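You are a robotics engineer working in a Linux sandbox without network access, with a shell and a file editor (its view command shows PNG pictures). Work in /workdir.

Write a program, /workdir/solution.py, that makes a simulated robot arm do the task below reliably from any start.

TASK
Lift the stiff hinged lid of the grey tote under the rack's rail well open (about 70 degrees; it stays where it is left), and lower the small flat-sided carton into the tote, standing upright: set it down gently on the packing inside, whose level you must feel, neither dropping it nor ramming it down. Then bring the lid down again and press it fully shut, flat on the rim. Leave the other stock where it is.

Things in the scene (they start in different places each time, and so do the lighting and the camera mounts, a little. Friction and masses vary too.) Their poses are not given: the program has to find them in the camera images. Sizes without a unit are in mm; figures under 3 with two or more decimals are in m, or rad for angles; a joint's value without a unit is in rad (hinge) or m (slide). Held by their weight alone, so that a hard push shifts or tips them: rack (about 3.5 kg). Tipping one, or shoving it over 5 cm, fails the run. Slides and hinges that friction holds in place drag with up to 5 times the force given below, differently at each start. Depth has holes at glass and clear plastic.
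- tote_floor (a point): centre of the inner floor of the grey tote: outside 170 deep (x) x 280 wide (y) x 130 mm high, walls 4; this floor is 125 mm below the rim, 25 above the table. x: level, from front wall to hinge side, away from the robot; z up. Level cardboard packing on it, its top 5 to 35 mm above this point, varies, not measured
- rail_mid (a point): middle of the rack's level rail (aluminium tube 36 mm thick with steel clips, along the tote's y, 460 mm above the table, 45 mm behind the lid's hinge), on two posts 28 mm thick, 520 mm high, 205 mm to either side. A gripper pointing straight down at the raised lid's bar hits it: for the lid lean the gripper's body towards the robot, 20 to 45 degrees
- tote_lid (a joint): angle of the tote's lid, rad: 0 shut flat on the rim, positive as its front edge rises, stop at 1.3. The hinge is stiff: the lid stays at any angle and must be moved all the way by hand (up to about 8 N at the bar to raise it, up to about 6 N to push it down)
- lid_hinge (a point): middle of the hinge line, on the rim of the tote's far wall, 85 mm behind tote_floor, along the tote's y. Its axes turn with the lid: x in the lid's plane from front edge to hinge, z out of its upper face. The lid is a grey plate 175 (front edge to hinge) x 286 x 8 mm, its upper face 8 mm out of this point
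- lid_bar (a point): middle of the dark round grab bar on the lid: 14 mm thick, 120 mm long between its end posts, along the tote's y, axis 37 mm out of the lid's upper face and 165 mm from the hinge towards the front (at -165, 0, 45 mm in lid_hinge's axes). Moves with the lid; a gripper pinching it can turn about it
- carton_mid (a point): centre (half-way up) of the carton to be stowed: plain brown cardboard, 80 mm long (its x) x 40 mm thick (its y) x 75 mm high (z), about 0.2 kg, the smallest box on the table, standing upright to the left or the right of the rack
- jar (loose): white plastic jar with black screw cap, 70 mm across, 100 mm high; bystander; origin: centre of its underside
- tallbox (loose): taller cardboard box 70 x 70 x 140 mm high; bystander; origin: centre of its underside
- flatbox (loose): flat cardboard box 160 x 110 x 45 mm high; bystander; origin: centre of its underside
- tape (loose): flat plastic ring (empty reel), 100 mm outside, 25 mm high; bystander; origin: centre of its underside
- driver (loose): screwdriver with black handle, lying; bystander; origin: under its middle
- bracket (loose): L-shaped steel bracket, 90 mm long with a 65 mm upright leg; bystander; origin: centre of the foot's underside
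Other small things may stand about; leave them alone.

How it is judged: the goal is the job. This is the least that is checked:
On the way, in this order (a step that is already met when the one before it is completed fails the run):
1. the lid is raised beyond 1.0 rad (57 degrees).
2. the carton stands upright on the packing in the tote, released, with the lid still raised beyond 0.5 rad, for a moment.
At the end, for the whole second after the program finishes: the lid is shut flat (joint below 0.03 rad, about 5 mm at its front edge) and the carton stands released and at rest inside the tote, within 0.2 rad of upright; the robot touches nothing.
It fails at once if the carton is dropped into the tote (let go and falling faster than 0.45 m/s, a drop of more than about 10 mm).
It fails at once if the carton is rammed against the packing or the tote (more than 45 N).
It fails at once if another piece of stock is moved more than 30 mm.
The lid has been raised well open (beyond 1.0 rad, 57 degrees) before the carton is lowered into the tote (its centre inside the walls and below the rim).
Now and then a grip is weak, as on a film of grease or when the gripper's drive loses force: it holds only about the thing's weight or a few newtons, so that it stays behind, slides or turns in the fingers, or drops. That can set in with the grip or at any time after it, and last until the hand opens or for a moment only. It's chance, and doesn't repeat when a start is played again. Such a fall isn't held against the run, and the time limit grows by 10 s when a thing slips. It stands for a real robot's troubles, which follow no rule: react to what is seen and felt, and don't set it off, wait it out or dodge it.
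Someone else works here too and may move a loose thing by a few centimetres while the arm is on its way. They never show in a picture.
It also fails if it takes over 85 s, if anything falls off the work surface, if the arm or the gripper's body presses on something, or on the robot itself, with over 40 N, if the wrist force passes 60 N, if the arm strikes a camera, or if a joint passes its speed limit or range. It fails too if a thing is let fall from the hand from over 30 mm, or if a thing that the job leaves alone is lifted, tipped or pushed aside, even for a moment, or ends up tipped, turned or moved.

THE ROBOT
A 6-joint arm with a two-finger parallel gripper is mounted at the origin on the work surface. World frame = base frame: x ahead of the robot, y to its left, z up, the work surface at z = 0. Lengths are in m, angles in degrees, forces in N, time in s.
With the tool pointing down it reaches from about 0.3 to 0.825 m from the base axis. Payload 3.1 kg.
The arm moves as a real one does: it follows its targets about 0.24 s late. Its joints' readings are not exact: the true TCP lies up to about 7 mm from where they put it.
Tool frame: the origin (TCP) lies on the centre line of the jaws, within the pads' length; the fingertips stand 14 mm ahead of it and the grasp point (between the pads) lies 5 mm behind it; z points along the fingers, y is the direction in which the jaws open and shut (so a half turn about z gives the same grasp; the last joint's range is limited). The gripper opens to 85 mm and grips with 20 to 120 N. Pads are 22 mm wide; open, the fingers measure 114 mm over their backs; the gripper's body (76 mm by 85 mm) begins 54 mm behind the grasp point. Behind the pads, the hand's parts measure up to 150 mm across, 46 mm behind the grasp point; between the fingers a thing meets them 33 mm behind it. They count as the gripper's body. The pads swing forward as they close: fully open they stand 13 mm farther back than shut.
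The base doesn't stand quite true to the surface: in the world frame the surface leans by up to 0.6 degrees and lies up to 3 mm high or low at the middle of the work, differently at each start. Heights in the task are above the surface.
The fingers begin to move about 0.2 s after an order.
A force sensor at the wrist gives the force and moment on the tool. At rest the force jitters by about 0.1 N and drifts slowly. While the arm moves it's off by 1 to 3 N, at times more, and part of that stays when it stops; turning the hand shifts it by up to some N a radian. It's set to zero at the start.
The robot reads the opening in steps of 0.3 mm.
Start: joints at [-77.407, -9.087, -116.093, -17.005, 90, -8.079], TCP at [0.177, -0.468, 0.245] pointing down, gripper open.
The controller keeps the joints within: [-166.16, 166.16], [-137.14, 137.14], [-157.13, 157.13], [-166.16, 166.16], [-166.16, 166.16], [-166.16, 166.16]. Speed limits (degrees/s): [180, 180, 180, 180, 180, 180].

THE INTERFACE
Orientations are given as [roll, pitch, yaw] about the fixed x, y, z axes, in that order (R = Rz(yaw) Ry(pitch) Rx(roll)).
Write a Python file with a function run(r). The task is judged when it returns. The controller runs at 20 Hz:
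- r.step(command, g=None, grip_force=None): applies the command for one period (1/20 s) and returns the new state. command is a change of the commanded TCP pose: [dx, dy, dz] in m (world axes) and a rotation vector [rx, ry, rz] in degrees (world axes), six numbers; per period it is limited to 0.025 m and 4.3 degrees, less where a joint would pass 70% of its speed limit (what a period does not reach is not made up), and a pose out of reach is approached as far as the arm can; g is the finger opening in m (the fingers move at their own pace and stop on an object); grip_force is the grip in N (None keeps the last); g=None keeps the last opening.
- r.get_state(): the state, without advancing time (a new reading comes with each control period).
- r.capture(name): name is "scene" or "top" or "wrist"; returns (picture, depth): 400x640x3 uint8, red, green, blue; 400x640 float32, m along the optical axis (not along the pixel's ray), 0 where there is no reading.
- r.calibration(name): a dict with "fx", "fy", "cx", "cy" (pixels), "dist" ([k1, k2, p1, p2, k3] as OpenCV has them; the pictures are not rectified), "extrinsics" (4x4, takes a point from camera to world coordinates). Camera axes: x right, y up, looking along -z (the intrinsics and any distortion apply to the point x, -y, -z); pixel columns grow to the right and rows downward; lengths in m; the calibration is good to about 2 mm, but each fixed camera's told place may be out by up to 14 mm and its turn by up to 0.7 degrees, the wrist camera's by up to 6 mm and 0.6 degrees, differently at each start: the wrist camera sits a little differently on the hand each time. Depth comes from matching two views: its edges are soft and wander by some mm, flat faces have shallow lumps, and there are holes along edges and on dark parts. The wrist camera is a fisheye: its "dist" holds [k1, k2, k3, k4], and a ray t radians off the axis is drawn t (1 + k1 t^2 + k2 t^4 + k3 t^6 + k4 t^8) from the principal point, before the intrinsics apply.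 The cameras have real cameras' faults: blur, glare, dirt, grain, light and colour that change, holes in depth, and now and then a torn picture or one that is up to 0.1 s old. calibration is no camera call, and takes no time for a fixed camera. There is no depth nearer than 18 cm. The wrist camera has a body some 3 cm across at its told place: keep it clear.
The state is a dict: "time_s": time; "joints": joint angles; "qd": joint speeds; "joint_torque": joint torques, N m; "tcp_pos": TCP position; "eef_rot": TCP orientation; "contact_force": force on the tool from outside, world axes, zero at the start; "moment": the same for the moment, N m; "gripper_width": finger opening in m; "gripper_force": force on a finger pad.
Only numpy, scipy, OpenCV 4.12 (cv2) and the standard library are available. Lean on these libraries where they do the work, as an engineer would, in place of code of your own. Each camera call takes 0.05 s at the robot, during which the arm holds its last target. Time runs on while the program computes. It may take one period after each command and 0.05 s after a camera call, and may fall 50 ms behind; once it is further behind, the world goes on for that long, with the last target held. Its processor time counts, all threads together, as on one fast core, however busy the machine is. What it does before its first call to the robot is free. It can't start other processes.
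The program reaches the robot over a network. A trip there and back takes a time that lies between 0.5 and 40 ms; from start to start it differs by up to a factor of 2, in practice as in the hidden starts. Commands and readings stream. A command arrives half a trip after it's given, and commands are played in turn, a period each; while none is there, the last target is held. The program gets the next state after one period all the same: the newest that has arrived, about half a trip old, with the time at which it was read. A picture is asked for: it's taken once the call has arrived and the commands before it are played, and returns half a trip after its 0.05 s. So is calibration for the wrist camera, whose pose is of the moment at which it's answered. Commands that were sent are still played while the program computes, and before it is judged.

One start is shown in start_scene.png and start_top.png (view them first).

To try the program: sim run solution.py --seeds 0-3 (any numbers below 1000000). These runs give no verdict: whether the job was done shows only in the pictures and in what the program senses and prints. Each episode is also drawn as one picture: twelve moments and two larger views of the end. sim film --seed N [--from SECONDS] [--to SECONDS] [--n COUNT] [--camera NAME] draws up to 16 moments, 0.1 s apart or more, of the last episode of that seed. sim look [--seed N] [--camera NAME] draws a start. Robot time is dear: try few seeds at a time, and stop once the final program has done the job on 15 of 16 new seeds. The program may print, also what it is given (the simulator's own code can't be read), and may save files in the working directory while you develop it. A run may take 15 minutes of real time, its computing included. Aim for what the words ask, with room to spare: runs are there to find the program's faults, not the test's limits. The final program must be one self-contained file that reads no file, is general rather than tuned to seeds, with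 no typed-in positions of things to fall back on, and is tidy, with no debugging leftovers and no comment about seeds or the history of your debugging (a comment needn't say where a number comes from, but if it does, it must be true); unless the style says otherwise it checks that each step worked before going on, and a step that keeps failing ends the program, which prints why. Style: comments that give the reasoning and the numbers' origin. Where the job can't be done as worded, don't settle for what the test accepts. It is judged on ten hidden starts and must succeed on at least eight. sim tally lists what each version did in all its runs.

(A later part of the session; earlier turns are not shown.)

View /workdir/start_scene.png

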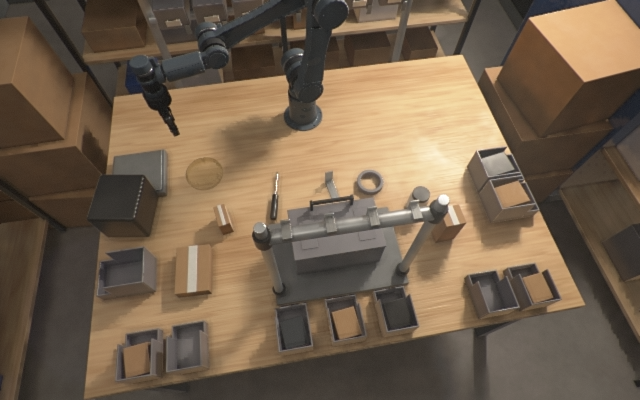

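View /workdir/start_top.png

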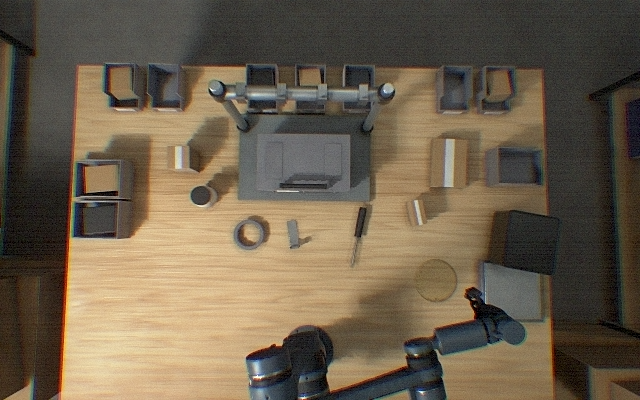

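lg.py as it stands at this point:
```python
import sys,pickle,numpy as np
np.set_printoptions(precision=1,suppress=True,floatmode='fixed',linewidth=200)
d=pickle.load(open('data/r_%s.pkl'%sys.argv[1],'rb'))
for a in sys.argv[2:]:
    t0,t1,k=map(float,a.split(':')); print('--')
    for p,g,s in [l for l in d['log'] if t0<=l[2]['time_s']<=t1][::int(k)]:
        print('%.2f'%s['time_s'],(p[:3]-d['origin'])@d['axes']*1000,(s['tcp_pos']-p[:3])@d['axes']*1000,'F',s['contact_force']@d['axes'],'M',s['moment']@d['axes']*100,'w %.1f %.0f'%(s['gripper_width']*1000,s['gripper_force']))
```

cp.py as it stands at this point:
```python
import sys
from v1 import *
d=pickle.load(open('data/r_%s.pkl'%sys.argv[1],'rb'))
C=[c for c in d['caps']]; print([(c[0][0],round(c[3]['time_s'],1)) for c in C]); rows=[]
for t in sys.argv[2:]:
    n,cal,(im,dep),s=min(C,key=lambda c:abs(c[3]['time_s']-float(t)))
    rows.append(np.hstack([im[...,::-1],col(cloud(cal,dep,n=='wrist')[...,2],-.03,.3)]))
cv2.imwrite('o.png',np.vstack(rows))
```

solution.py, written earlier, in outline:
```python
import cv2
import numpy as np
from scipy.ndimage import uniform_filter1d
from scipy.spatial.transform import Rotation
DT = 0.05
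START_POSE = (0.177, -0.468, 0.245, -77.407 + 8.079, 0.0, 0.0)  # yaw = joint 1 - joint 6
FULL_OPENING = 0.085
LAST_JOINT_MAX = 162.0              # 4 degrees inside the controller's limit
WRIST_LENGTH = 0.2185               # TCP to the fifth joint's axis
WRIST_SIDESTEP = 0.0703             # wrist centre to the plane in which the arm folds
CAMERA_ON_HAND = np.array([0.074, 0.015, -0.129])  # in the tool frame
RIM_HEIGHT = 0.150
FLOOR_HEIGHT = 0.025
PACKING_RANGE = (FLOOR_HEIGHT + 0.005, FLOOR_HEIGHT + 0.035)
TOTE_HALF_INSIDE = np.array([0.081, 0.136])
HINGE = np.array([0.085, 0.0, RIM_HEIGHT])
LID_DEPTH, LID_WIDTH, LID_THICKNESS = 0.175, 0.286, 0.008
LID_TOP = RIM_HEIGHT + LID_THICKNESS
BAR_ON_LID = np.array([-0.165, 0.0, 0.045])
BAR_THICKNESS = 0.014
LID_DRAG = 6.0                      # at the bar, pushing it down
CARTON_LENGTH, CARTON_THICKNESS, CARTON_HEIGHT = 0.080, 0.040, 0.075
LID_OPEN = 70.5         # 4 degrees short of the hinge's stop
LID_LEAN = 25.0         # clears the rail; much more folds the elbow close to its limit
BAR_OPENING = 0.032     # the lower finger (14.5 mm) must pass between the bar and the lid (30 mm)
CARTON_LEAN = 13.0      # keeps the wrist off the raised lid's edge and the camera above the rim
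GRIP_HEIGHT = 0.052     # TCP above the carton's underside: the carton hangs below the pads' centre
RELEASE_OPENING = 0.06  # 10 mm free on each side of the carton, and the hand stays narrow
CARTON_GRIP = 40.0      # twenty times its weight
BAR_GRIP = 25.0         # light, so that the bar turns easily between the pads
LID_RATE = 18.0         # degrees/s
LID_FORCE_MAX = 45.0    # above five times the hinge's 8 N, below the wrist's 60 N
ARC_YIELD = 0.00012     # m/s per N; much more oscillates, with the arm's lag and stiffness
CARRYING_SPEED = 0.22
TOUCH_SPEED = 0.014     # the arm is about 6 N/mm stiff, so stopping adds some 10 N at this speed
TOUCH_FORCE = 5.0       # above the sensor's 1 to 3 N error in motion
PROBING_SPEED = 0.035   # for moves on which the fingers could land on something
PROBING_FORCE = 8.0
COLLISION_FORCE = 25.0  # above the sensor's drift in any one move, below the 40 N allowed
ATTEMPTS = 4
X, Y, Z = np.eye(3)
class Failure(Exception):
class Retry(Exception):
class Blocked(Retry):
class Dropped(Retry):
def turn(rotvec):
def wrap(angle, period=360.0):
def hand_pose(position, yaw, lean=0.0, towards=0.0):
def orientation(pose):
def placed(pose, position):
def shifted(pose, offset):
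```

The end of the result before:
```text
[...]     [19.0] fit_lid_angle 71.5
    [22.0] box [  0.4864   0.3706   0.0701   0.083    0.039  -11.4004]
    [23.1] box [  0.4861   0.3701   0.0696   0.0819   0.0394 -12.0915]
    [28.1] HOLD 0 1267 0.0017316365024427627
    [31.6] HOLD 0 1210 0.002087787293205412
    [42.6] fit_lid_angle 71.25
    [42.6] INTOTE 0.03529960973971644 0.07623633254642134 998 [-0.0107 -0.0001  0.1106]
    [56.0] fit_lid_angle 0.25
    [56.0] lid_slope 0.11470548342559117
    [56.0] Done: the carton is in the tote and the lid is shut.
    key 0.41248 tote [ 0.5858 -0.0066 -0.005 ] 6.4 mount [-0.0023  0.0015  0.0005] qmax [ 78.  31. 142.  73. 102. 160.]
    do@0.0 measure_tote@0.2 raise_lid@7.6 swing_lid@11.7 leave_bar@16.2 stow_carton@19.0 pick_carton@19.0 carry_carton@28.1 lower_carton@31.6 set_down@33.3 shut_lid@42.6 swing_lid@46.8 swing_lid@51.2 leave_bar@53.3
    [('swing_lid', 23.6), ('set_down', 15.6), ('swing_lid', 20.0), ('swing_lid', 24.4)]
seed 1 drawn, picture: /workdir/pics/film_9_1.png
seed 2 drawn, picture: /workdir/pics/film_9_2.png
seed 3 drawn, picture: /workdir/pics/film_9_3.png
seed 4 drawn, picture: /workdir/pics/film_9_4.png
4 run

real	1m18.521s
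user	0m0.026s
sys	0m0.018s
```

```bash
cd /workdir; python3 lg.py 0.41248 10.9:16.4:4 37.5:39.6:2 46.2:53.6:5; sim film --seed 4 --from 30 --to 41 --n 9 --camera top
```

```bash
cd /workdir; python3 cp.py 0.41248 3.8 31.6 42.6 56 >/dev/null
```

View /workdir/o.png

```text
--
10.94 [-79.2   0.0 193.2] [-0.5  0.2 -0.1] F [3.0 1.5 0.8] M [ 2.3 20.1  6.0] w 31.9 0
11.14 [-79.2   0.0 193.2] [-0.2  0.1 -0.1] F [2.9 1.4 0.7] M [ 3.0 21.2  5.3] w 31.9 0
11.34 [-79.2   0.0 193.2] [-0.1  0.1 -0.1] F [2.7 1.5 0.7] M [ 2.5 21.3  5.7] w 31.9 0
11.54 [-79.2   0.0 193.2] [1.4 0.7 1.9] F [14.1  0.4  0.4] M [ -15.1 -173.5   -7.7] w 13.1 26
11.74 [-79.2   0.0 193.2] [1.4 0.7 1.9] F [11.9  0.3 -0.4] M [ -13.3 -113.4   -5.1] w 13.1 26
11.94 [-78.5   0.0 194.9] [0.8 0.7 0.2] F [11.9  0.2 -0.4] M [ -13.1 -114.1   -4.9] w 13.1 26
12.14 [-76.4  -0.0 201.1] [-1.2  0.7 -6.1] F [-0.6  2.3  3.5] M [21.4 53.0 11.1] w 13.1 27
12.34 [-72.8   0.0 211.0] [ -4.5   0.7 -14.3] F [11.2  0.8 -9.5] M [ -2.5 -29.5  -1.9] w 13.1 25
12.54 [-68.3   0.0 220.8] [ -6.7   0.6 -16.8] F [ 0.7  1.0 -8.4] M [ 11.2 134.1   2.2] w 13.1 26
12.74 [-63.4   0.0 230.4] [ -7.4   0.5 -15.3] F [-16.7   4.8  -1.6] M [ 55.8 356.1  19.8] w 13.1 27
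12.94 [-58.2   0.0 239.9] [ -7.6   0.3 -14.3] F [-19.6   4.1   0.5] M [ 58.5 389.9  21.0] w 13.1 27
13.14 [-52.5  -0.0 249.0] [ -7.8   0.1 -13.2] F [-18.8   4.5   1.8] M [ 59.4 377.3  21.1] w 13.1 27
13.34 [-46.3   0.0 257.7] [ -8.0  -0.0 -11.7] F [-20.0   5.4   4.7] M [ 57.2 363.3  19.8] w 13.1 27
13.54 [-39.6  -0.0 266.1] [ -8.4  -0.1 -10.6] F [-14.2   3.7   2.3] M [ 46.9 309.2  15.5] w 13.1 26
13.74 [-32.1   0.0 273.9] [ -9.7  -0.1 -10.1] F [ 1.0  0.7 -9.7] M [  4.5 131.5  -0.4] w 13.1 24
13.94 [-24.0   0.0 281.0] [-9.6 -0.2 -8.0] F [-5.0  1.8 -5.4] M [ 18.8 197.7   4.6] w 13.1 25
14.14 [-15.5   0.0 287.6] [-9.7 -0.3 -6.3] F [-4.0  3.0 -3.8] M [ 23.2 196.7   5.3] w 13.1 25
14.34 [ -6.5  -0.0 293.7] [-10.0  -0.4  -4.9] F [-8.2  1.9 -0.8] M [ 24.4 209.2   6.4] w 13.1 25
14.54 [  2.7   0.0 299.2] [-10.2  -0.5  -3.7] F [-6.8  2.1 -0.5] M [ 23.1 205.8   6.5] w 13.1 25
14.74 [ 12.3   0.0 304.2] [-10.5  -0.6  -2.5] F [-7.2  2.0  0.8] M [ 22.1 196.1   5.9] w 13.1 24
14.94 [ 22.1  -0.0 308.5] [-10.8  -0.7  -1.4] F [-6.9  2.5  0.1] M [ 22.8 196.8   5.0] w 13.1 24
15.14 [ 32.2  -0.0 312.2] [-11.0  -0.9  -0.2] F [-7.6  2.8  1.5] M [ 23.4 193.0   5.7] w 12.8 25
15.34 [ 42.6   0.0 315.3] [-11.2  -1.0   0.7] F [-5.4  1.7  1.1] M [ 22.5 185.1   6.6] w 12.8 25
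15.54 [ 53.1   0.0 317.7] [-11.4  -1.1   1.6] F [-6.1  1.5  1.2] M [ 19.2 181.6   5.2] w 12.8 25
15.74 [ 63.4   0.0 319.4] [-11.3  -1.2   2.5] F [-6.4  1.5  1.6] M [ 17.9 173.2   5.1] w 12.8 25
15.94 [ 70.0  -0.0 320.2] [-8.0 -1.4  3.4] F [-5.4  2.0  1.9] M [ 16.1 169.7   4.4] w 12.8 25
16.14 [ 71.8   0.0 320.3] [-3.0 -1.4  4.3] F [-4.9  2.2  2.3] M [ 16.0 154.7   4.1] w 12.8 25
16.34 [ 71.8   0.0 320.4] [-0.3 -1.5  4.6] F [-5.3  1.9  2.1] M [ 14.4 160.9   3.6] w 12.8 25
--
37.52 [ -6.2  -0.0 103.7] [-0.2 -0.0  3.0] F [ 2.1  2.4 -1.8] M [20.8 13.9  5.6] w 39.6 41
37.62 [ -6.2  -0.0 102.3] [-0.2 -0.0  3.0] F [ 2.3  2.8 -2.1] M [20.3 13.5  5.9] w 39.6 41
37.72 [ -6.1  -0.0 100.9] [-0.2 -0.0  3.0] F [ 2.4  2.9 -2.1] M [21.3 14.1  6.1] w 39.6 41
37.82 [-6.1 -0.0 99.5] [-0.2 -0.0  3.0] F [ 2.2  2.7 -2.1] M [20.2 13.9  6.0] w 39.6 41
37.92 [-6.0 -0.0 98.1] [-0.2 -0.1  3.0] F [ 1.6  2.4 -2.1] M [19.9 14.2  5.8] w 39.6 41
38.02 [-6.0 -0.0 96.7] [-0.2 -0.1  3.0] F [ 2.0  2.7 -2.2] M [20.3 13.9  6.1] w 39.6 41
38.12 [-5.9 -0.0 95.3] [-0.2 -0.1  3.0] F [ 1.7  2.7 -1.6] M [18.5 13.9  5.5] w 39.6 41
38.22 [-5.9 -0.0 93.9] [-0.2 -0.1  3.0] F [ 2.0  2.5 -1.7] M [19.6 12.8  5.1] w 39.6 41
38.32 [-5.8 -0.0 92.5] [-0.2 -0.1  3.0] F [ 2.1  2.6 -2.1] M [20.7 13.8  4.4] w 39.6 41
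38.42 [-5.8 -0.0 91.1] [-0.2 -0.1  3.0] F [ 2.3  2.8 -2.0] M [20.0 14.2  5.5] w 39.6 41
38.52 [-5.7 -0.0 89.7] [-0.2 -0.1  3.0] F [ 1.6  3.1 -1.8] M [19.7 13.1  6.0] w 39.6 41
38.62 [-5.7 -0.0 88.3] [-0.2 -0.1  3.0] F [ 1.9  2.4 -2.1] M [19.5 13.4  6.0] w 39.6 41
38.72 [-5.6 -0.0 86.9] [-0.2 -0.1  3.0] F [ 2.0  2.7 -2.1] M [19.3 13.8  5.3] w 39.6 41
38.82 [-5.6 -0.0 85.5] [-0.1 -0.2  3.2] F [-0.4  3.3  1.0] M [19.7 50.9  0.8] w 39.6 41
38.92 [-5.5 -0.0 84.1] [ 0.5 -0.3  4.6] F [-4.3  4.7  8.6] M [ 33.2 125.1  -8.1] w 39.6 42
39.02 [-5.4 -0.1 86.4] [0.9 0.3 2.3] F [-1.1  3.7  9.7] M [13.2 80.3  8.3] w 39.6 42
39.12 [-5.4 -0.1 86.4] [1.0 0.2 2.3] F [-1.8  3.2 11.0] M [26.2 89.8  3.5] w 39.6 42
39.22 [-5.4 -0.1 86.4] [1.0 0.2 2.3] F [-1.9  3.5 11.0] M [35.3 89.3  4.1] w 39.6 42
39.32 [-5.4 -0.1 86.4] [1.0 0.2 2.3] F [-1.8  3.4 10.9] M [29.3 90.1  3.5] w 39.6 42
39.42 [-5.4 -0.1 86.4] [1.0 0.2 2.3] F [-1.9  3.3 11.1] M [32.4 89.8  5.9] w 39.6 42
39.52 [-5.4 -0.1 86.4] [0.3 1.3 0.4] F [ 1.0  2.0 -2.1] M [17.6 19.0  4.1] w 46.7 0
--
46.24 [ 75.4   0.0 318.9] [-0.1  0.0  0.1] F [2.6 1.3 0.7] M [ 1.7 20.8  6.0] w 31.9 0
46.49 [ 75.4   0.0 318.9] [-0.1  0.0 -0.1] F [2.8 1.3 0.7] M [ 3.8 22.1  5.7] w 31.9 0
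46.74 [ 75.4   0.0 318.9] [-0.2  0.0 -0.2] F [-1.8  1.9  2.2] M [11.1 81.1  3.9] w 13.1 25
46.99 [ 75.1   0.0 318.9] [ 0.1  0.0 -0.2] F [-1.6  1.7  1.6] M [11.7 85.8  4.6] w 13.1 25
47.24 [ 69.2   0.0 318.5] [5.9 0.0 0.2] F [7.6 0.2 6.6] M [ -10.4 -101.5   -5.0] w 13.1 26
47.49 [ 56.8   0.0 317.0] [11.9  0.1  1.1] F [ 8.6 -0.4  6.3] M [ -18.7 -137.2   -7.7] w 13.1 26
47.74 [ 43.7   0.0 314.3] [13.2  0.2  2.5] F [ 9.3 -0.9  7.4] M [ -17.8 -136.6   -8.6] w 13.1 25
47.99 [ 30.8   0.0 310.7] [13.1  0.4  3.7] F [ 7.4 -0.6  8.3] M [ -15.4 -131.2   -9.0] w 13.1 25
48.24 [ 18.3   0.0 306.1] [12.9  0.5  5.0] F [ 7.2 -0.7  8.0] M [ -14.3 -123.4   -8.3] w 13.1 25
48.49 [  6.2   0.0 300.5] [12.5  0.7  5.5] F [ 6.8 -0.3  8.1] M [ -13.1 -107.3   -5.4] w 13.1 25
48.74 [ -5.5   0.0 294.0] [12.0  0.9  6.1] F [ 6.2 -0.5  6.1] M [ -10.7 -101.9   -4.9] w 13.1 25
48.99 [-16.6   0.0 286.5] [11.4  1.0  6.9] F [ 7.4 -0.3  6.2] M [ -11.5 -100.9   -7.1] w 13.1 25
49.24 [-27.0   0.0 278.2] [10.8  1.2  7.5] F [6.0 0.3 5.8] M [ -9.5 -90.8  -5.5] w 13.1 25
49.49 [-36.8   0.0 269.0] [10.2  1.3  8.3] F [6.1 0.5 6.0] M [-10.3 -91.2  -6.6] w 13.1 25
49.74 [-45.8   0.0 259.1] [9.5 1.5 9.1] F [6.1 0.7 4.9] M [ -8.0 -87.6  -6.3] w 13.1 25
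49.99 [-54.0   0.0 248.6] [8.7 1.6 9.5] F [2.1 0.8 7.0] M [  0.6 -45.0   1.0] w 13.1 25
50.24 [-61.4   0.0 237.4] [7.7 1.7 9.9] F [2.5 1.9 6.7] M [ 17.9 -41.5   6.2] w 13.1 25
50.49 [-67.8   0.0 225.7] [ 6.2  1.9 10.9] F [21.7 -1.5 -5.0] M [ -37.5 -243.5  -20.3] w 13.1 24
50.74 [-72.7   0.0 213.5] [ 5.4  1.9 12.8] F [14.6 -0.3  0.1] M [ -12.8 -179.8   -9.1] w 13.1 25
50.99 [-75.1   0.0 206.4] [3.0 1.9 8.8] F [1.7 2.5 6.1] M [ 20.6 -19.8   8.1] w 13.1 26
51.24 [-75.5   0.0 205.6] [1.1 2.0 3.3] F [3.7 2.2 5.4] M [ 15.4 -49.5   4.1] w 13.1 26
51.49 [-75.6   0.0 205.3] [0.5 2.0 1.3] F [1.7 2.3 6.5] M [ 22.2 -22.5   4.5] w 13.1 26
51.74 [-76.2   0.0 204.0] [0.9 2.0 2.0] F [4.9 1.6 5.0] M [ 10.3 -56.7  -1.2] w 13.1 26
51.99 [-76.9   0.0 201.8] [0.9 2.0 2.2] F [3.4 2.2 6.1] M [ 19.5 -48.0   1.9] w 13.1 26
52.24 [-77.6   0.0 199.7] [0.9 2.0 2.0] F [5.0 4.7 5.4] M [ 63.9 -69.1  24.0] w 13.1 26
52.49 [-78.2   0.0 197.5] [0.8 2.0 1.9] F [6.2 6.9 4.9] M [ 90.5 -88.1  35.3] w 13.1 26
52.74 [-78.7   0.0 195.3] [0.7 1.9 1.8] F [5.9 6.4 6.3] M [ 89.8 -90.8  35.5] w 13.1 26
52.99 [-79.4   0.0 193.2] [1.5 1.9 3.8] F [-3.3  8.6 14.7] M [122.5   4.9  51.0] w 13.1 27
53.24 [-78.9   0.9 194.4] [1.0 0.9 2.5] F [-8.2  9.4 20.8] M [138.4  32.9  55.7] w 13.1 28
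53.49 [-78.9   0.9 194.4] [1.0 0.9 2.5] F [-7.9  9.4 20.6] M [138.7  35.4  56.7] w 13.1 28
picture: /workdir/pics/part_0_4.png
```

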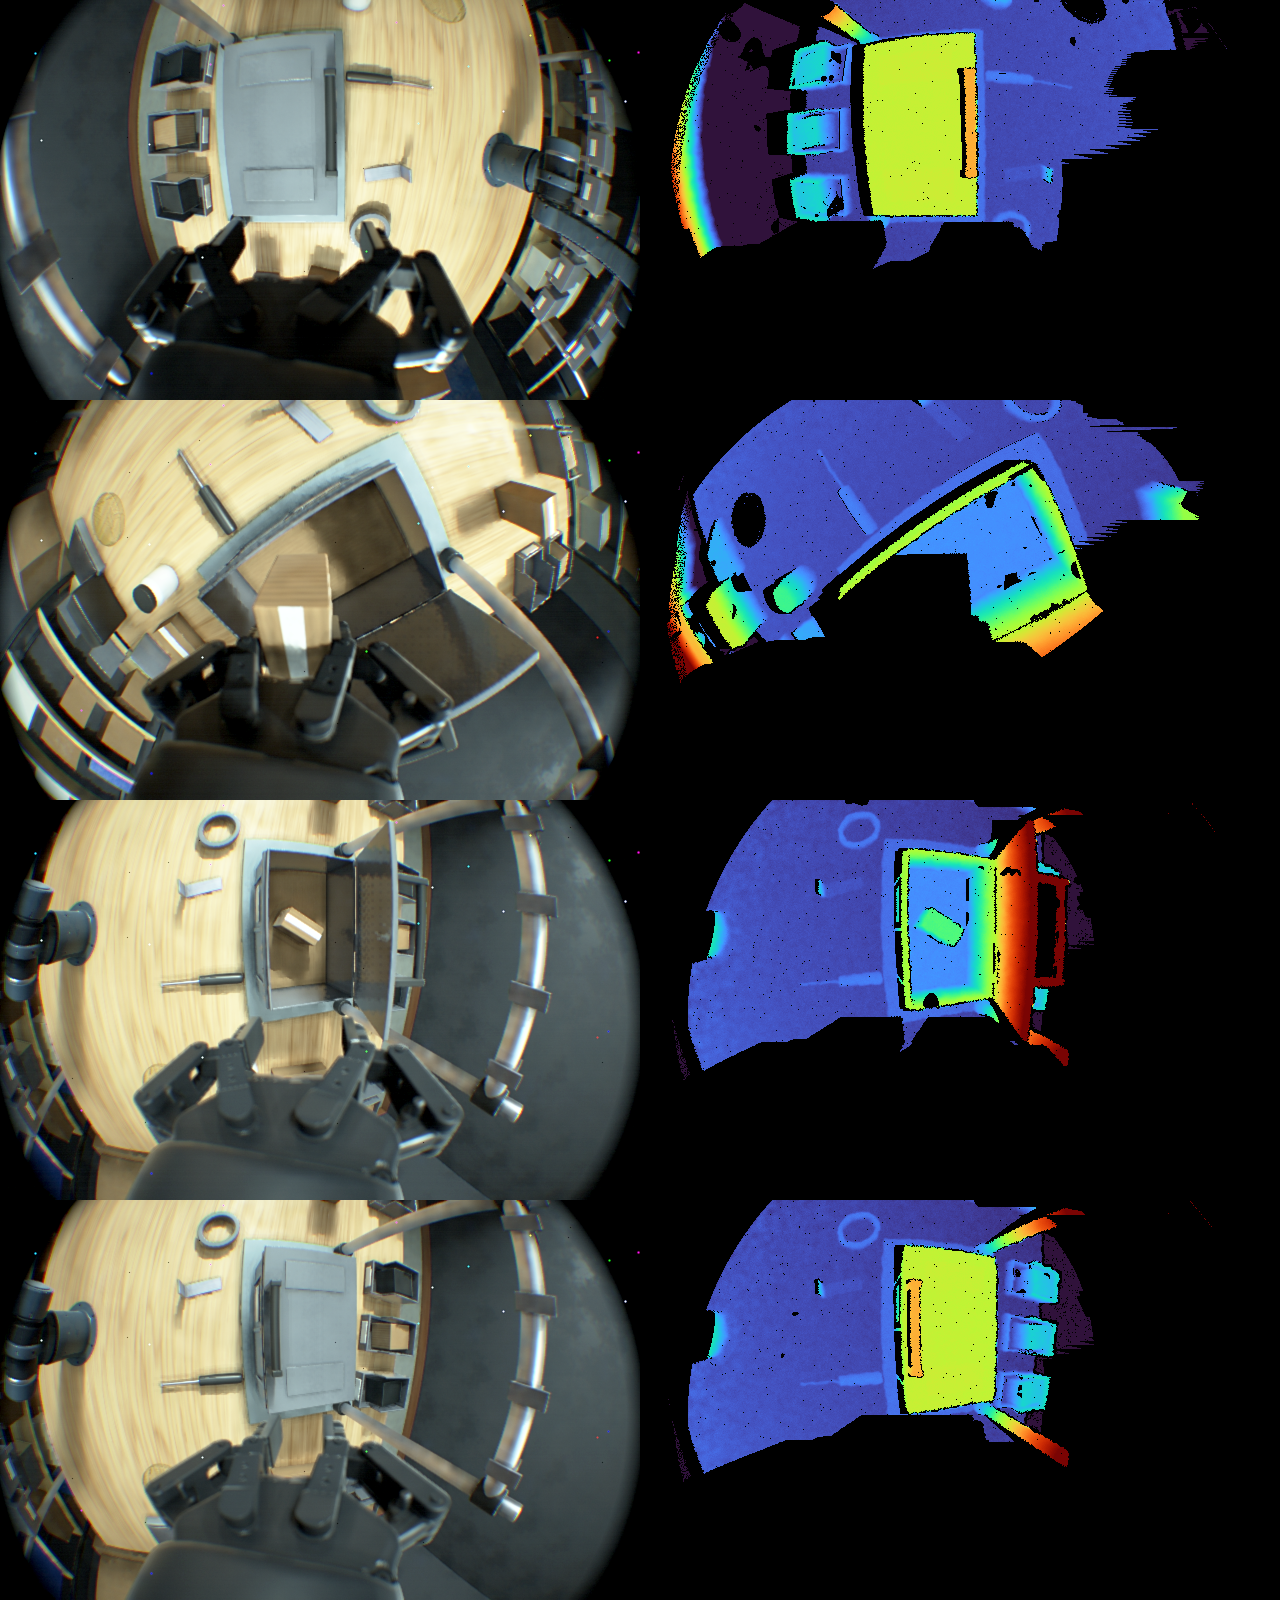

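```bash
cd /workdir; cat > arc.py <<'E'
import sys,pickle,numpy as np
from solution import *
np.set_printoptions(precision=1,suppress=True,floatmode='fixed',linewidth=200)
d=pickle.load(open('data/r_%s.pkl'%sys.argv[1],'rb'))
for a in sys.argv[2:]:
    t0,t1,k=map(float,a.split(':')); print('--')
    for p,g,s in [l for l in d['log'] if t0<=l[2]['time_s']<=t1][::int(k)]:
        o=-.002*orientation(p)[:,2]
        c=(p[:3]+o-d['origin'])@d['axes']-HINGE; m=(s['tcp_pos']+o-d['origin'])@d['axes']-HINGE; u=m/np.linalg.norm(m); F=(s['contact_force'])@d['axes']
        if 'F0' not in globals(): F0=F
        F=F-F0
        print('%.2f th %.1f rc %.1f rm %.1f Fr %.1f Ft %.1f'%(s['time_s'],np.degrees(np.arctan2(m[2],-m[0]))-15.26,np.linalg.norm(c)*1e3-171,np.linalg.norm(m)*1e3-171,F@u,F@np.cross(Y,u)),s['qd'],s['eef_rot'])
E
python3 arc.py 0.41248 11.3:14.6:2 49.9:51.3:2;python3 arc.py 0.41227 11.3:14.6:2
```

```text
--
11.34 th -0.1 rc 0.0 rm 0.1 Fr 0.0 Ft 0.0 [ 0.0  0.1  0.0  0.0  0.0 -0.0] [155.0  -0.0  96.4]
11.44 th -0.0 rc 0.0 rm 0.1 Fr -0.1 Ft 0.0 [ 0.1  0.0 -0.0  0.1  0.0  0.0] [155.0   0.0  96.4]
11.54 th 0.7 rc 0.0 rm -0.8 Fr -11.0 Ft 2.8 [ 0.7  2.2 -0.1 -2.9 -1.3 -0.2] [154.6  -0.4  96.3]
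11.64 th 0.7 rc 0.0 rm -0.9 Fr -9.1 Ft 1.4 [-0.3 -0.2 -0.2 -0.2  0.4 -0.0] [154.6  -0.4  96.3]
11.74 th 0.7 rc 0.0 rm -0.9 Fr -9.1 Ft 1.4 [-0.1  0.0  0.1 -0.1 -0.0 -0.0] [154.6  -0.4  96.3]
11.84 th 0.7 rc -0.1 rm -0.9 Fr -9.1 Ft 1.5 [-0.1  0.0  0.0  0.1  0.0 -0.2] [154.6  -0.4  96.3]
11.94 th 0.7 rc -0.2 rm -0.9 Fr -9.2 Ft 1.4 [ 0.0  0.3  0.0 -0.0  0.1 -0.0] [154.6  -0.4  96.3]
12.04 th 0.7 rc -0.3 rm -0.9 Fr -4.9 Ft -0.3 [ 0.1  0.1  0.2  0.2 -0.1 -0.1] [154.6  -0.4  96.3]
12.14 th 0.7 rc -0.4 rm -1.0 Fr 3.9 Ft 1.7 [ 0.6 -1.8  1.6  6.0 -1.3  0.0] [154.8  -0.3  96.3]
12.24 th 0.7 rc -0.3 rm -0.9 Fr -6.8 Ft -4.9 [ 0.5 -3.1  2.5  9.7 -1.6  0.0] [155.2  -0.3  96.3]
12.34 th 1.3 rc -0.4 rm -0.8 Fr -11.1 Ft -7.4 [ 1.0 -5.1  4.1  9.5 -1.3  0.1] [155.4  -0.3  96.3]
12.44 th 2.5 rc -0.5 rm -0.8 Fr -10.0 Ft -9.0 [ 2.8 -5.2  5.1 11.1 -5.6  0.8] [155.6  -0.1  96.3]
12.54 th 3.9 rc -0.6 rm -0.8 Fr -1.1 Ft -9.3 [ 0.4 -5.7  5.4 11.1 -0.1  1.8] [155.7  -0.0  96.3]
12.64 th 6.0 rc -0.7 rm -0.7 Fr 9.1 Ft -8.9 [ 1.0 -6.0  6.7 11.0 -0.2  1.0] [155.6   0.0  96.3]
12.74 th 7.9 rc -0.6 rm -0.7 Fr 17.0 Ft -9.8 [ 1.0 -4.7  6.6 10.9 -0.8  1.0] [155.5   0.0  96.3]
12.84 th 9.8 rc -0.4 rm -0.7 Fr 14.0 Ft -9.4 [ 1.0 -3.6  7.4 10.4 -0.9  1.0] [155.5   0.1  96.3]
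12.94 th 11.8 rc -0.2 rm -0.7 Fr 19.8 Ft -10.3 [ 1.1 -3.4  7.5  9.8 -0.5  0.9] [155.4   0.1  96.3]
13.04 th 13.7 rc 0.0 rm -0.7 Fr 17.2 Ft -9.3 [ 0.9 -2.7  7.8  9.8  0.1  1.0] [155.4   0.1  96.3]
13.14 th 15.7 rc 0.2 rm -0.5 Fr 19.0 Ft -10.2 [ 1.2 -2.1  8.2  9.3 -0.7  1.0] [155.3   0.1  96.2]
13.24 th 17.7 rc 0.4 rm -0.3 Fr 18.6 Ft -9.9 [ 1.1 -1.3  8.3  9.3 -0.5  1.2] [155.3   0.1  96.3]
13.34 th 19.6 rc 0.7 rm -0.0 Fr 20.9 Ft -9.8 [ 1.1 -1.0  8.7  8.9 -0.5  1.2] [155.2   0.1  96.3]
13.44 th 21.6 rc 0.9 rm 0.2 Fr 19.3 Ft -8.9 [ 1.4 -0.2  8.8  8.1 -0.7  1.2] [155.1   0.1  96.3]
13.54 th 23.5 rc 1.1 rm 0.5 Fr 14.2 Ft -9.4 [ 1.3  0.0  8.9  8.6 -0.3  1.2] [155.1   0.2  96.3]
13.64 th 25.3 rc 1.3 rm 0.9 Fr 4.5 Ft -9.4 [ 1.3  0.5  8.7  8.6 -0.2  1.1] [155.1   0.1  96.2]
13.74 th 26.9 rc 1.4 rm 1.3 Fr -5.8 Ft -8.9 [ 1.1  1.1  8.6  7.9 -0.6  1.2] [155.2   0.1  96.2]
13.84 th 28.9 rc 1.4 rm 1.5 Fr -2.1 Ft -8.1 [ 1.2  2.4 10.3  6.1  0.3  1.0] [155.1   0.1  96.3]
13.94 th 31.0 rc 1.3 rm 1.8 Fr 0.9 Ft -9.8 [ 1.4  3.2 10.3  5.5 -0.1  1.1] [155.0   0.1  96.3]
14.04 th 33.0 rc 1.3 rm 2.1 Fr 0.4 Ft -8.3 [ 1.7  3.5  9.9  5.5 -1.3  1.5] [154.9   0.1  96.3]
14.14 th 34.9 rc 1.3 rm 2.3 Fr 0.9 Ft -8.1 [ 1.5  3.5 10.2  6.2 -0.7  1.3] [154.9   0.1  96.3]
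14.24 th 36.8 rc 1.3 rm 2.6 Fr 3.2 Ft -8.3 [ 1.4  3.8 10.0  5.9 -0.7  1.5] [154.8   0.1  96.3]
14.34 th 38.7 rc 1.3 rm 2.9 Fr 5.2 Ft -9.7 [ 1.6  4.5 10.2  4.6 -0.3  1.4] [154.8   0.1  96.3]
14.44 th 40.5 rc 1.4 rm 3.2 Fr 5.2 Ft -8.1 [ 1.5  4.9 10.1  3.7 -0.9  1.3] [154.7   0.1  96.3]
14.54 th 42.4 rc 1.4 rm 3.4 Fr 4.0 Ft -8.7 [ 1.5  5.3 10.2  4.9 -0.8  1.4] [154.7   0.1  96.3]
--
49.94 th 25.6 rc 1.1 rm 0.2 Fr 1.3 Ft 5.6 [-1.3 -1.3 -8.9 -6.9  0.7 -1.7] [154.9  -0.2  96.3]
50.04 th 23.9 rc 1.1 rm 0.2 Fr 1.7 Ft 5.3 [-1.4 -1.0 -8.9 -7.8  0.8 -1.2] [154.9  -0.3  96.3]
50.14 th 21.9 rc 1.1 rm 0.0 Fr 1.9 Ft 3.8 [-1.2 -1.0 -9.1 -8.0  0.0 -2.1] [154.9  -0.3  96.4]
50.24 th 20.1 rc 1.1 rm 0.1 Fr 3.6 Ft 4.8 [-1.4 -0.6 -8.8 -8.3  0.9 -1.1] [154.9  -0.2  96.4]
50.34 th 18.4 rc 1.1 rm 0.3 Fr -2.5 Ft 4.5 [-1.1  0.0 -8.7 -8.3  0.5 -1.5] [154.9  -0.2  96.4]
50.44 th 16.6 rc 1.1 rm 0.7 Fr -12.1 Ft 4.5 [-1.2  0.3 -8.4 -8.4  0.3 -1.1] [154.9  -0.2  96.4]
50.54 th 14.9 rc 0.9 rm 0.9 Fr -19.2 Ft 5.2 [ -1.1   1.9  -7.5 -10.1   0.2  -0.4] [154.9  -0.2  96.3]
50.64 th 13.3 rc 0.7 rm 1.0 Fr -16.4 Ft 4.4 [ -1.1   2.4  -7.4 -10.4   0.5  -0.8] [154.8  -0.2  96.3]
50.74 th 11.8 rc 0.4 rm 0.9 Fr -10.9 Ft 4.9 [ -0.7   3.9  -6.7 -11.4   0.2  -0.7] [154.7  -0.2  96.3]
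50.84 th 10.2 rc 0.3 rm 0.9 Fr -2.9 Ft 5.1 [ -0.9   4.0  -6.4 -10.8  -0.1  -0.7] [154.7  -0.1  96.3]
50.94 th 8.6 rc 0.2 rm 0.7 Fr 4.2 Ft 5.1 [-1.2  4.3 -6.2 -9.1  0.7 -0.7] [154.7  -0.1  96.3]
51.04 th 7.1 rc 0.2 rm 0.5 Fr 2.7 Ft 5.3 [-0.6  3.6 -3.9 -7.7 -0.1 -0.5] [154.7  -0.1  96.3]
51.14 th 6.1 rc 0.3 rm 0.5 Fr 1.8 Ft 4.8 [-0.3  2.4 -2.5 -5.4  0.1 -0.2] [154.7  -0.1  96.3]
51.24 th 5.5 rc 0.3 rm 0.4 Fr 0.8 Ft 4.7 [-0.2  1.7 -1.6 -2.8 -0.0 -1.3] [154.8  -0.1  96.3]
--
11.34 th 0.0 rc 0.0 rm 0.0 Fr 0.0 Ft 0.0 [ 0.0  0.2  0.0 -0.1 -0.1  0.3] [-155.0    0.0  -87.2]
11.44 th 0.0 rc 0.0 rm 0.0 Fr 0.0 Ft 0.1 [ 0.1 -0.0  0.0  0.0  0.1 -0.0] [-155.0    0.0  -87.2]
11.54 th -0.0 rc 0.0 rm 0.0 Fr 0.0 Ft 0.1 [ 0.2  0.1  0.0 -0.0 -0.0 -0.1] [-155.0    0.0  -87.2]
11.64 th 0.3 rc 0.0 rm -0.3 Fr -6.2 Ft -0.5 [ 0.1 -0.2  1.3  2.0 -0.3 -0.1] [-154.9    0.0  -87.2]
11.74 th 0.3 rc 0.0 rm -0.3 Fr -6.0 Ft -0.3 [ 0.2 -0.1  0.1  0.2  0.0  0.1] [-154.9    0.0  -87.2]
11.84 th 0.3 rc -0.0 rm -0.3 Fr -6.0 Ft -0.5 [ 0.1  0.2 -0.0  0.0 -0.0 -0.0] [-154.9    0.0  -87.2]
11.94 th 0.3 rc -0.1 rm -0.3 Fr -6.0 Ft -0.6 [-0.0 -0.1 -0.0  0.0 -0.1  0.1] [-154.9    0.0  -87.2]
12.04 th 0.3 rc -0.2 rm -0.3 Fr -5.6 Ft -0.8 [ 0.0  0.1  0.3  0.5 -0.2 -0.1] [-154.9    0.0  -87.2]
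12.14 th 0.3 rc -0.2 rm -0.4 Fr 2.4 Ft -1.1 [ 0.0 -0.6  1.2  3.5 -0.2 -0.1] [-154.9    0.0  -87.2]
12.24 th 0.3 rc -0.2 rm -0.4 Fr 4.5 Ft -2.2 [ 0.4 -2.0  1.8  7.0 -0.3 -0.1] [-155.2   -0.0  -87.2]
12.34 th 0.4 rc -0.2 rm -0.4 Fr -4.1 Ft -8.6 [ 0.1 -4.3  3.4  9.4  0.1  0.2] [-155.5    0.1  -87.2]
12.44 th 2.0 rc -0.2 rm -0.4 Fr -0.9 Ft -8.7 [ 0.4 -6.2  5.1 10.6  0.1  0.6] [-155.5    0.1  -87.2]
12.54 th 4.0 rc -0.2 rm -0.4 Fr 6.3 Ft -8.2 [ 0.5 -6.4  5.9 10.7  0.0  0.5] [-155.4    0.0  -87.2]
12.64 th 6.0 rc -0.1 rm -0.3 Fr 7.7 Ft -8.5 [ 0.8 -5.3  6.0 11.0 -0.8  0.6] [-155.3    0.0  -87.2]
12.74 th 7.7 rc -0.1 rm -0.2 Fr 11.4 Ft -8.6 [ 0.8 -4.5  6.7 11.0 -0.4  0.7] [-155.3    0.0  -87.2]
12.84 th 9.6 rc 0.1 rm -0.1 Fr 14.2 Ft -8.5 [ 0.7 -4.4  6.9 10.8 -0.1  0.7] [-155.2   -0.0  -87.2]
12.94 th 11.5 rc 0.3 rm -0.0 Fr 15.5 Ft -8.3 [ 0.7 -3.7  7.2 10.5 -0.3  0.7] [-155.2   -0.0  -87.2]
13.04 th 13.4 rc 0.4 rm 0.1 Fr 16.3 Ft -8.7 [ 0.7 -3.0  7.6 10.3 -0.2  0.7] [-155.1   -0.0  -87.2]
13.14 th 15.4 rc 0.6 rm 0.2 Fr 15.6 Ft -8.3 [ 1.0 -2.0  8.2  9.6 -0.5  0.7] [-155.1   -0.0  -87.2]
13.24 th 17.3 rc 0.8 rm 0.4 Fr 14.2 Ft -8.7 [ 0.8 -1.4  8.2  9.3 -0.2  0.5] [-155.1   -0.0  -87.2]
13.34 th 19.2 rc 1.0 rm 0.6 Fr 13.3 Ft -9.2 [ 0.9 -0.8  8.3  8.8 -0.2  0.8] [-155.0   -0.0  -87.2]
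13.44 th 21.0 rc 1.1 rm 0.8 Fr 12.3 Ft -9.5 [ 1.0 -0.1  8.6  8.3 -0.4  0.8] [-155.0   -0.0  -87.2]
13.54 th 22.9 rc 1.3 rm 1.0 Fr 10.1 Ft -9.1 [ 0.9  0.1  8.8  8.8 -0.4  0.8] [-155.0   -0.0  -87.2]
13.64 th 24.6 rc 1.4 rm 1.3 Fr 2.2 Ft -8.8 [ 0.9  0.2  8.6  9.0 -0.3  0.7] [-155.0   -0.0  -87.2]
13.74 th 26.3 rc 1.4 rm 1.6 Fr -6.4 Ft -7.8 [0.7 0.3 8.5 8.3 0.2 0.8] [-155.0   -0.0  -87.2]
13.84 th 28.1 rc 1.4 rm 1.8 Fr -10.1 Ft -8.4 [ 1.0  1.9 10.2  7.4 -0.2  1.0] [-155.0   -0.0  -87.2]
13.94 th 30.2 rc 1.2 rm 2.0 Fr -7.4 Ft -8.4 [ 1.2  3.1 10.4  6.6 -0.6  1.0] [-155.0   -0.0  -87.2]
14.04 th 32.2 rc 1.1 rm 2.2 Fr -1.0 Ft -7.9 [ 1.0  3.1 10.5  6.3 -0.4  0.9] [-154.9   -0.0  -87.2]
14.14 th 34.2 rc 1.1 rm 2.3 Fr -0.4 Ft -8.1 [ 1.2  3.8 10.0  6.1 -0.8  1.0] [-154.8   -0.0  -87.2]
14.24 th 36.1 rc 1.1 rm 2.5 Fr 2.4 Ft -7.7 [ 1.0  3.7 10.3  6.3 -0.5  0.8] [-154.7   -0.1  -87.2]
14.34 th 38.0 rc 1.1 rm 2.7 Fr 3.4 Ft -8.4 [ 1.0  4.4 10.1  4.5 -0.8  1.0] [-154.7   -0.1  -87.2]
14.44 th 39.8 rc 1.1 rm 3.0 Fr 1.2 Ft -8.9 [ 0.9  4.5 10.4  6.2 -0.4  0.9] [-154.7   -0.1  -87.2]
14.54 th 41.6 rc 1.1 rm 3.2 Fr 4.6 Ft -9.5 [ 0.9  4.8 10.2  4.2 -0.3  0.9] [-154.7   -0.1  -87.2]
```

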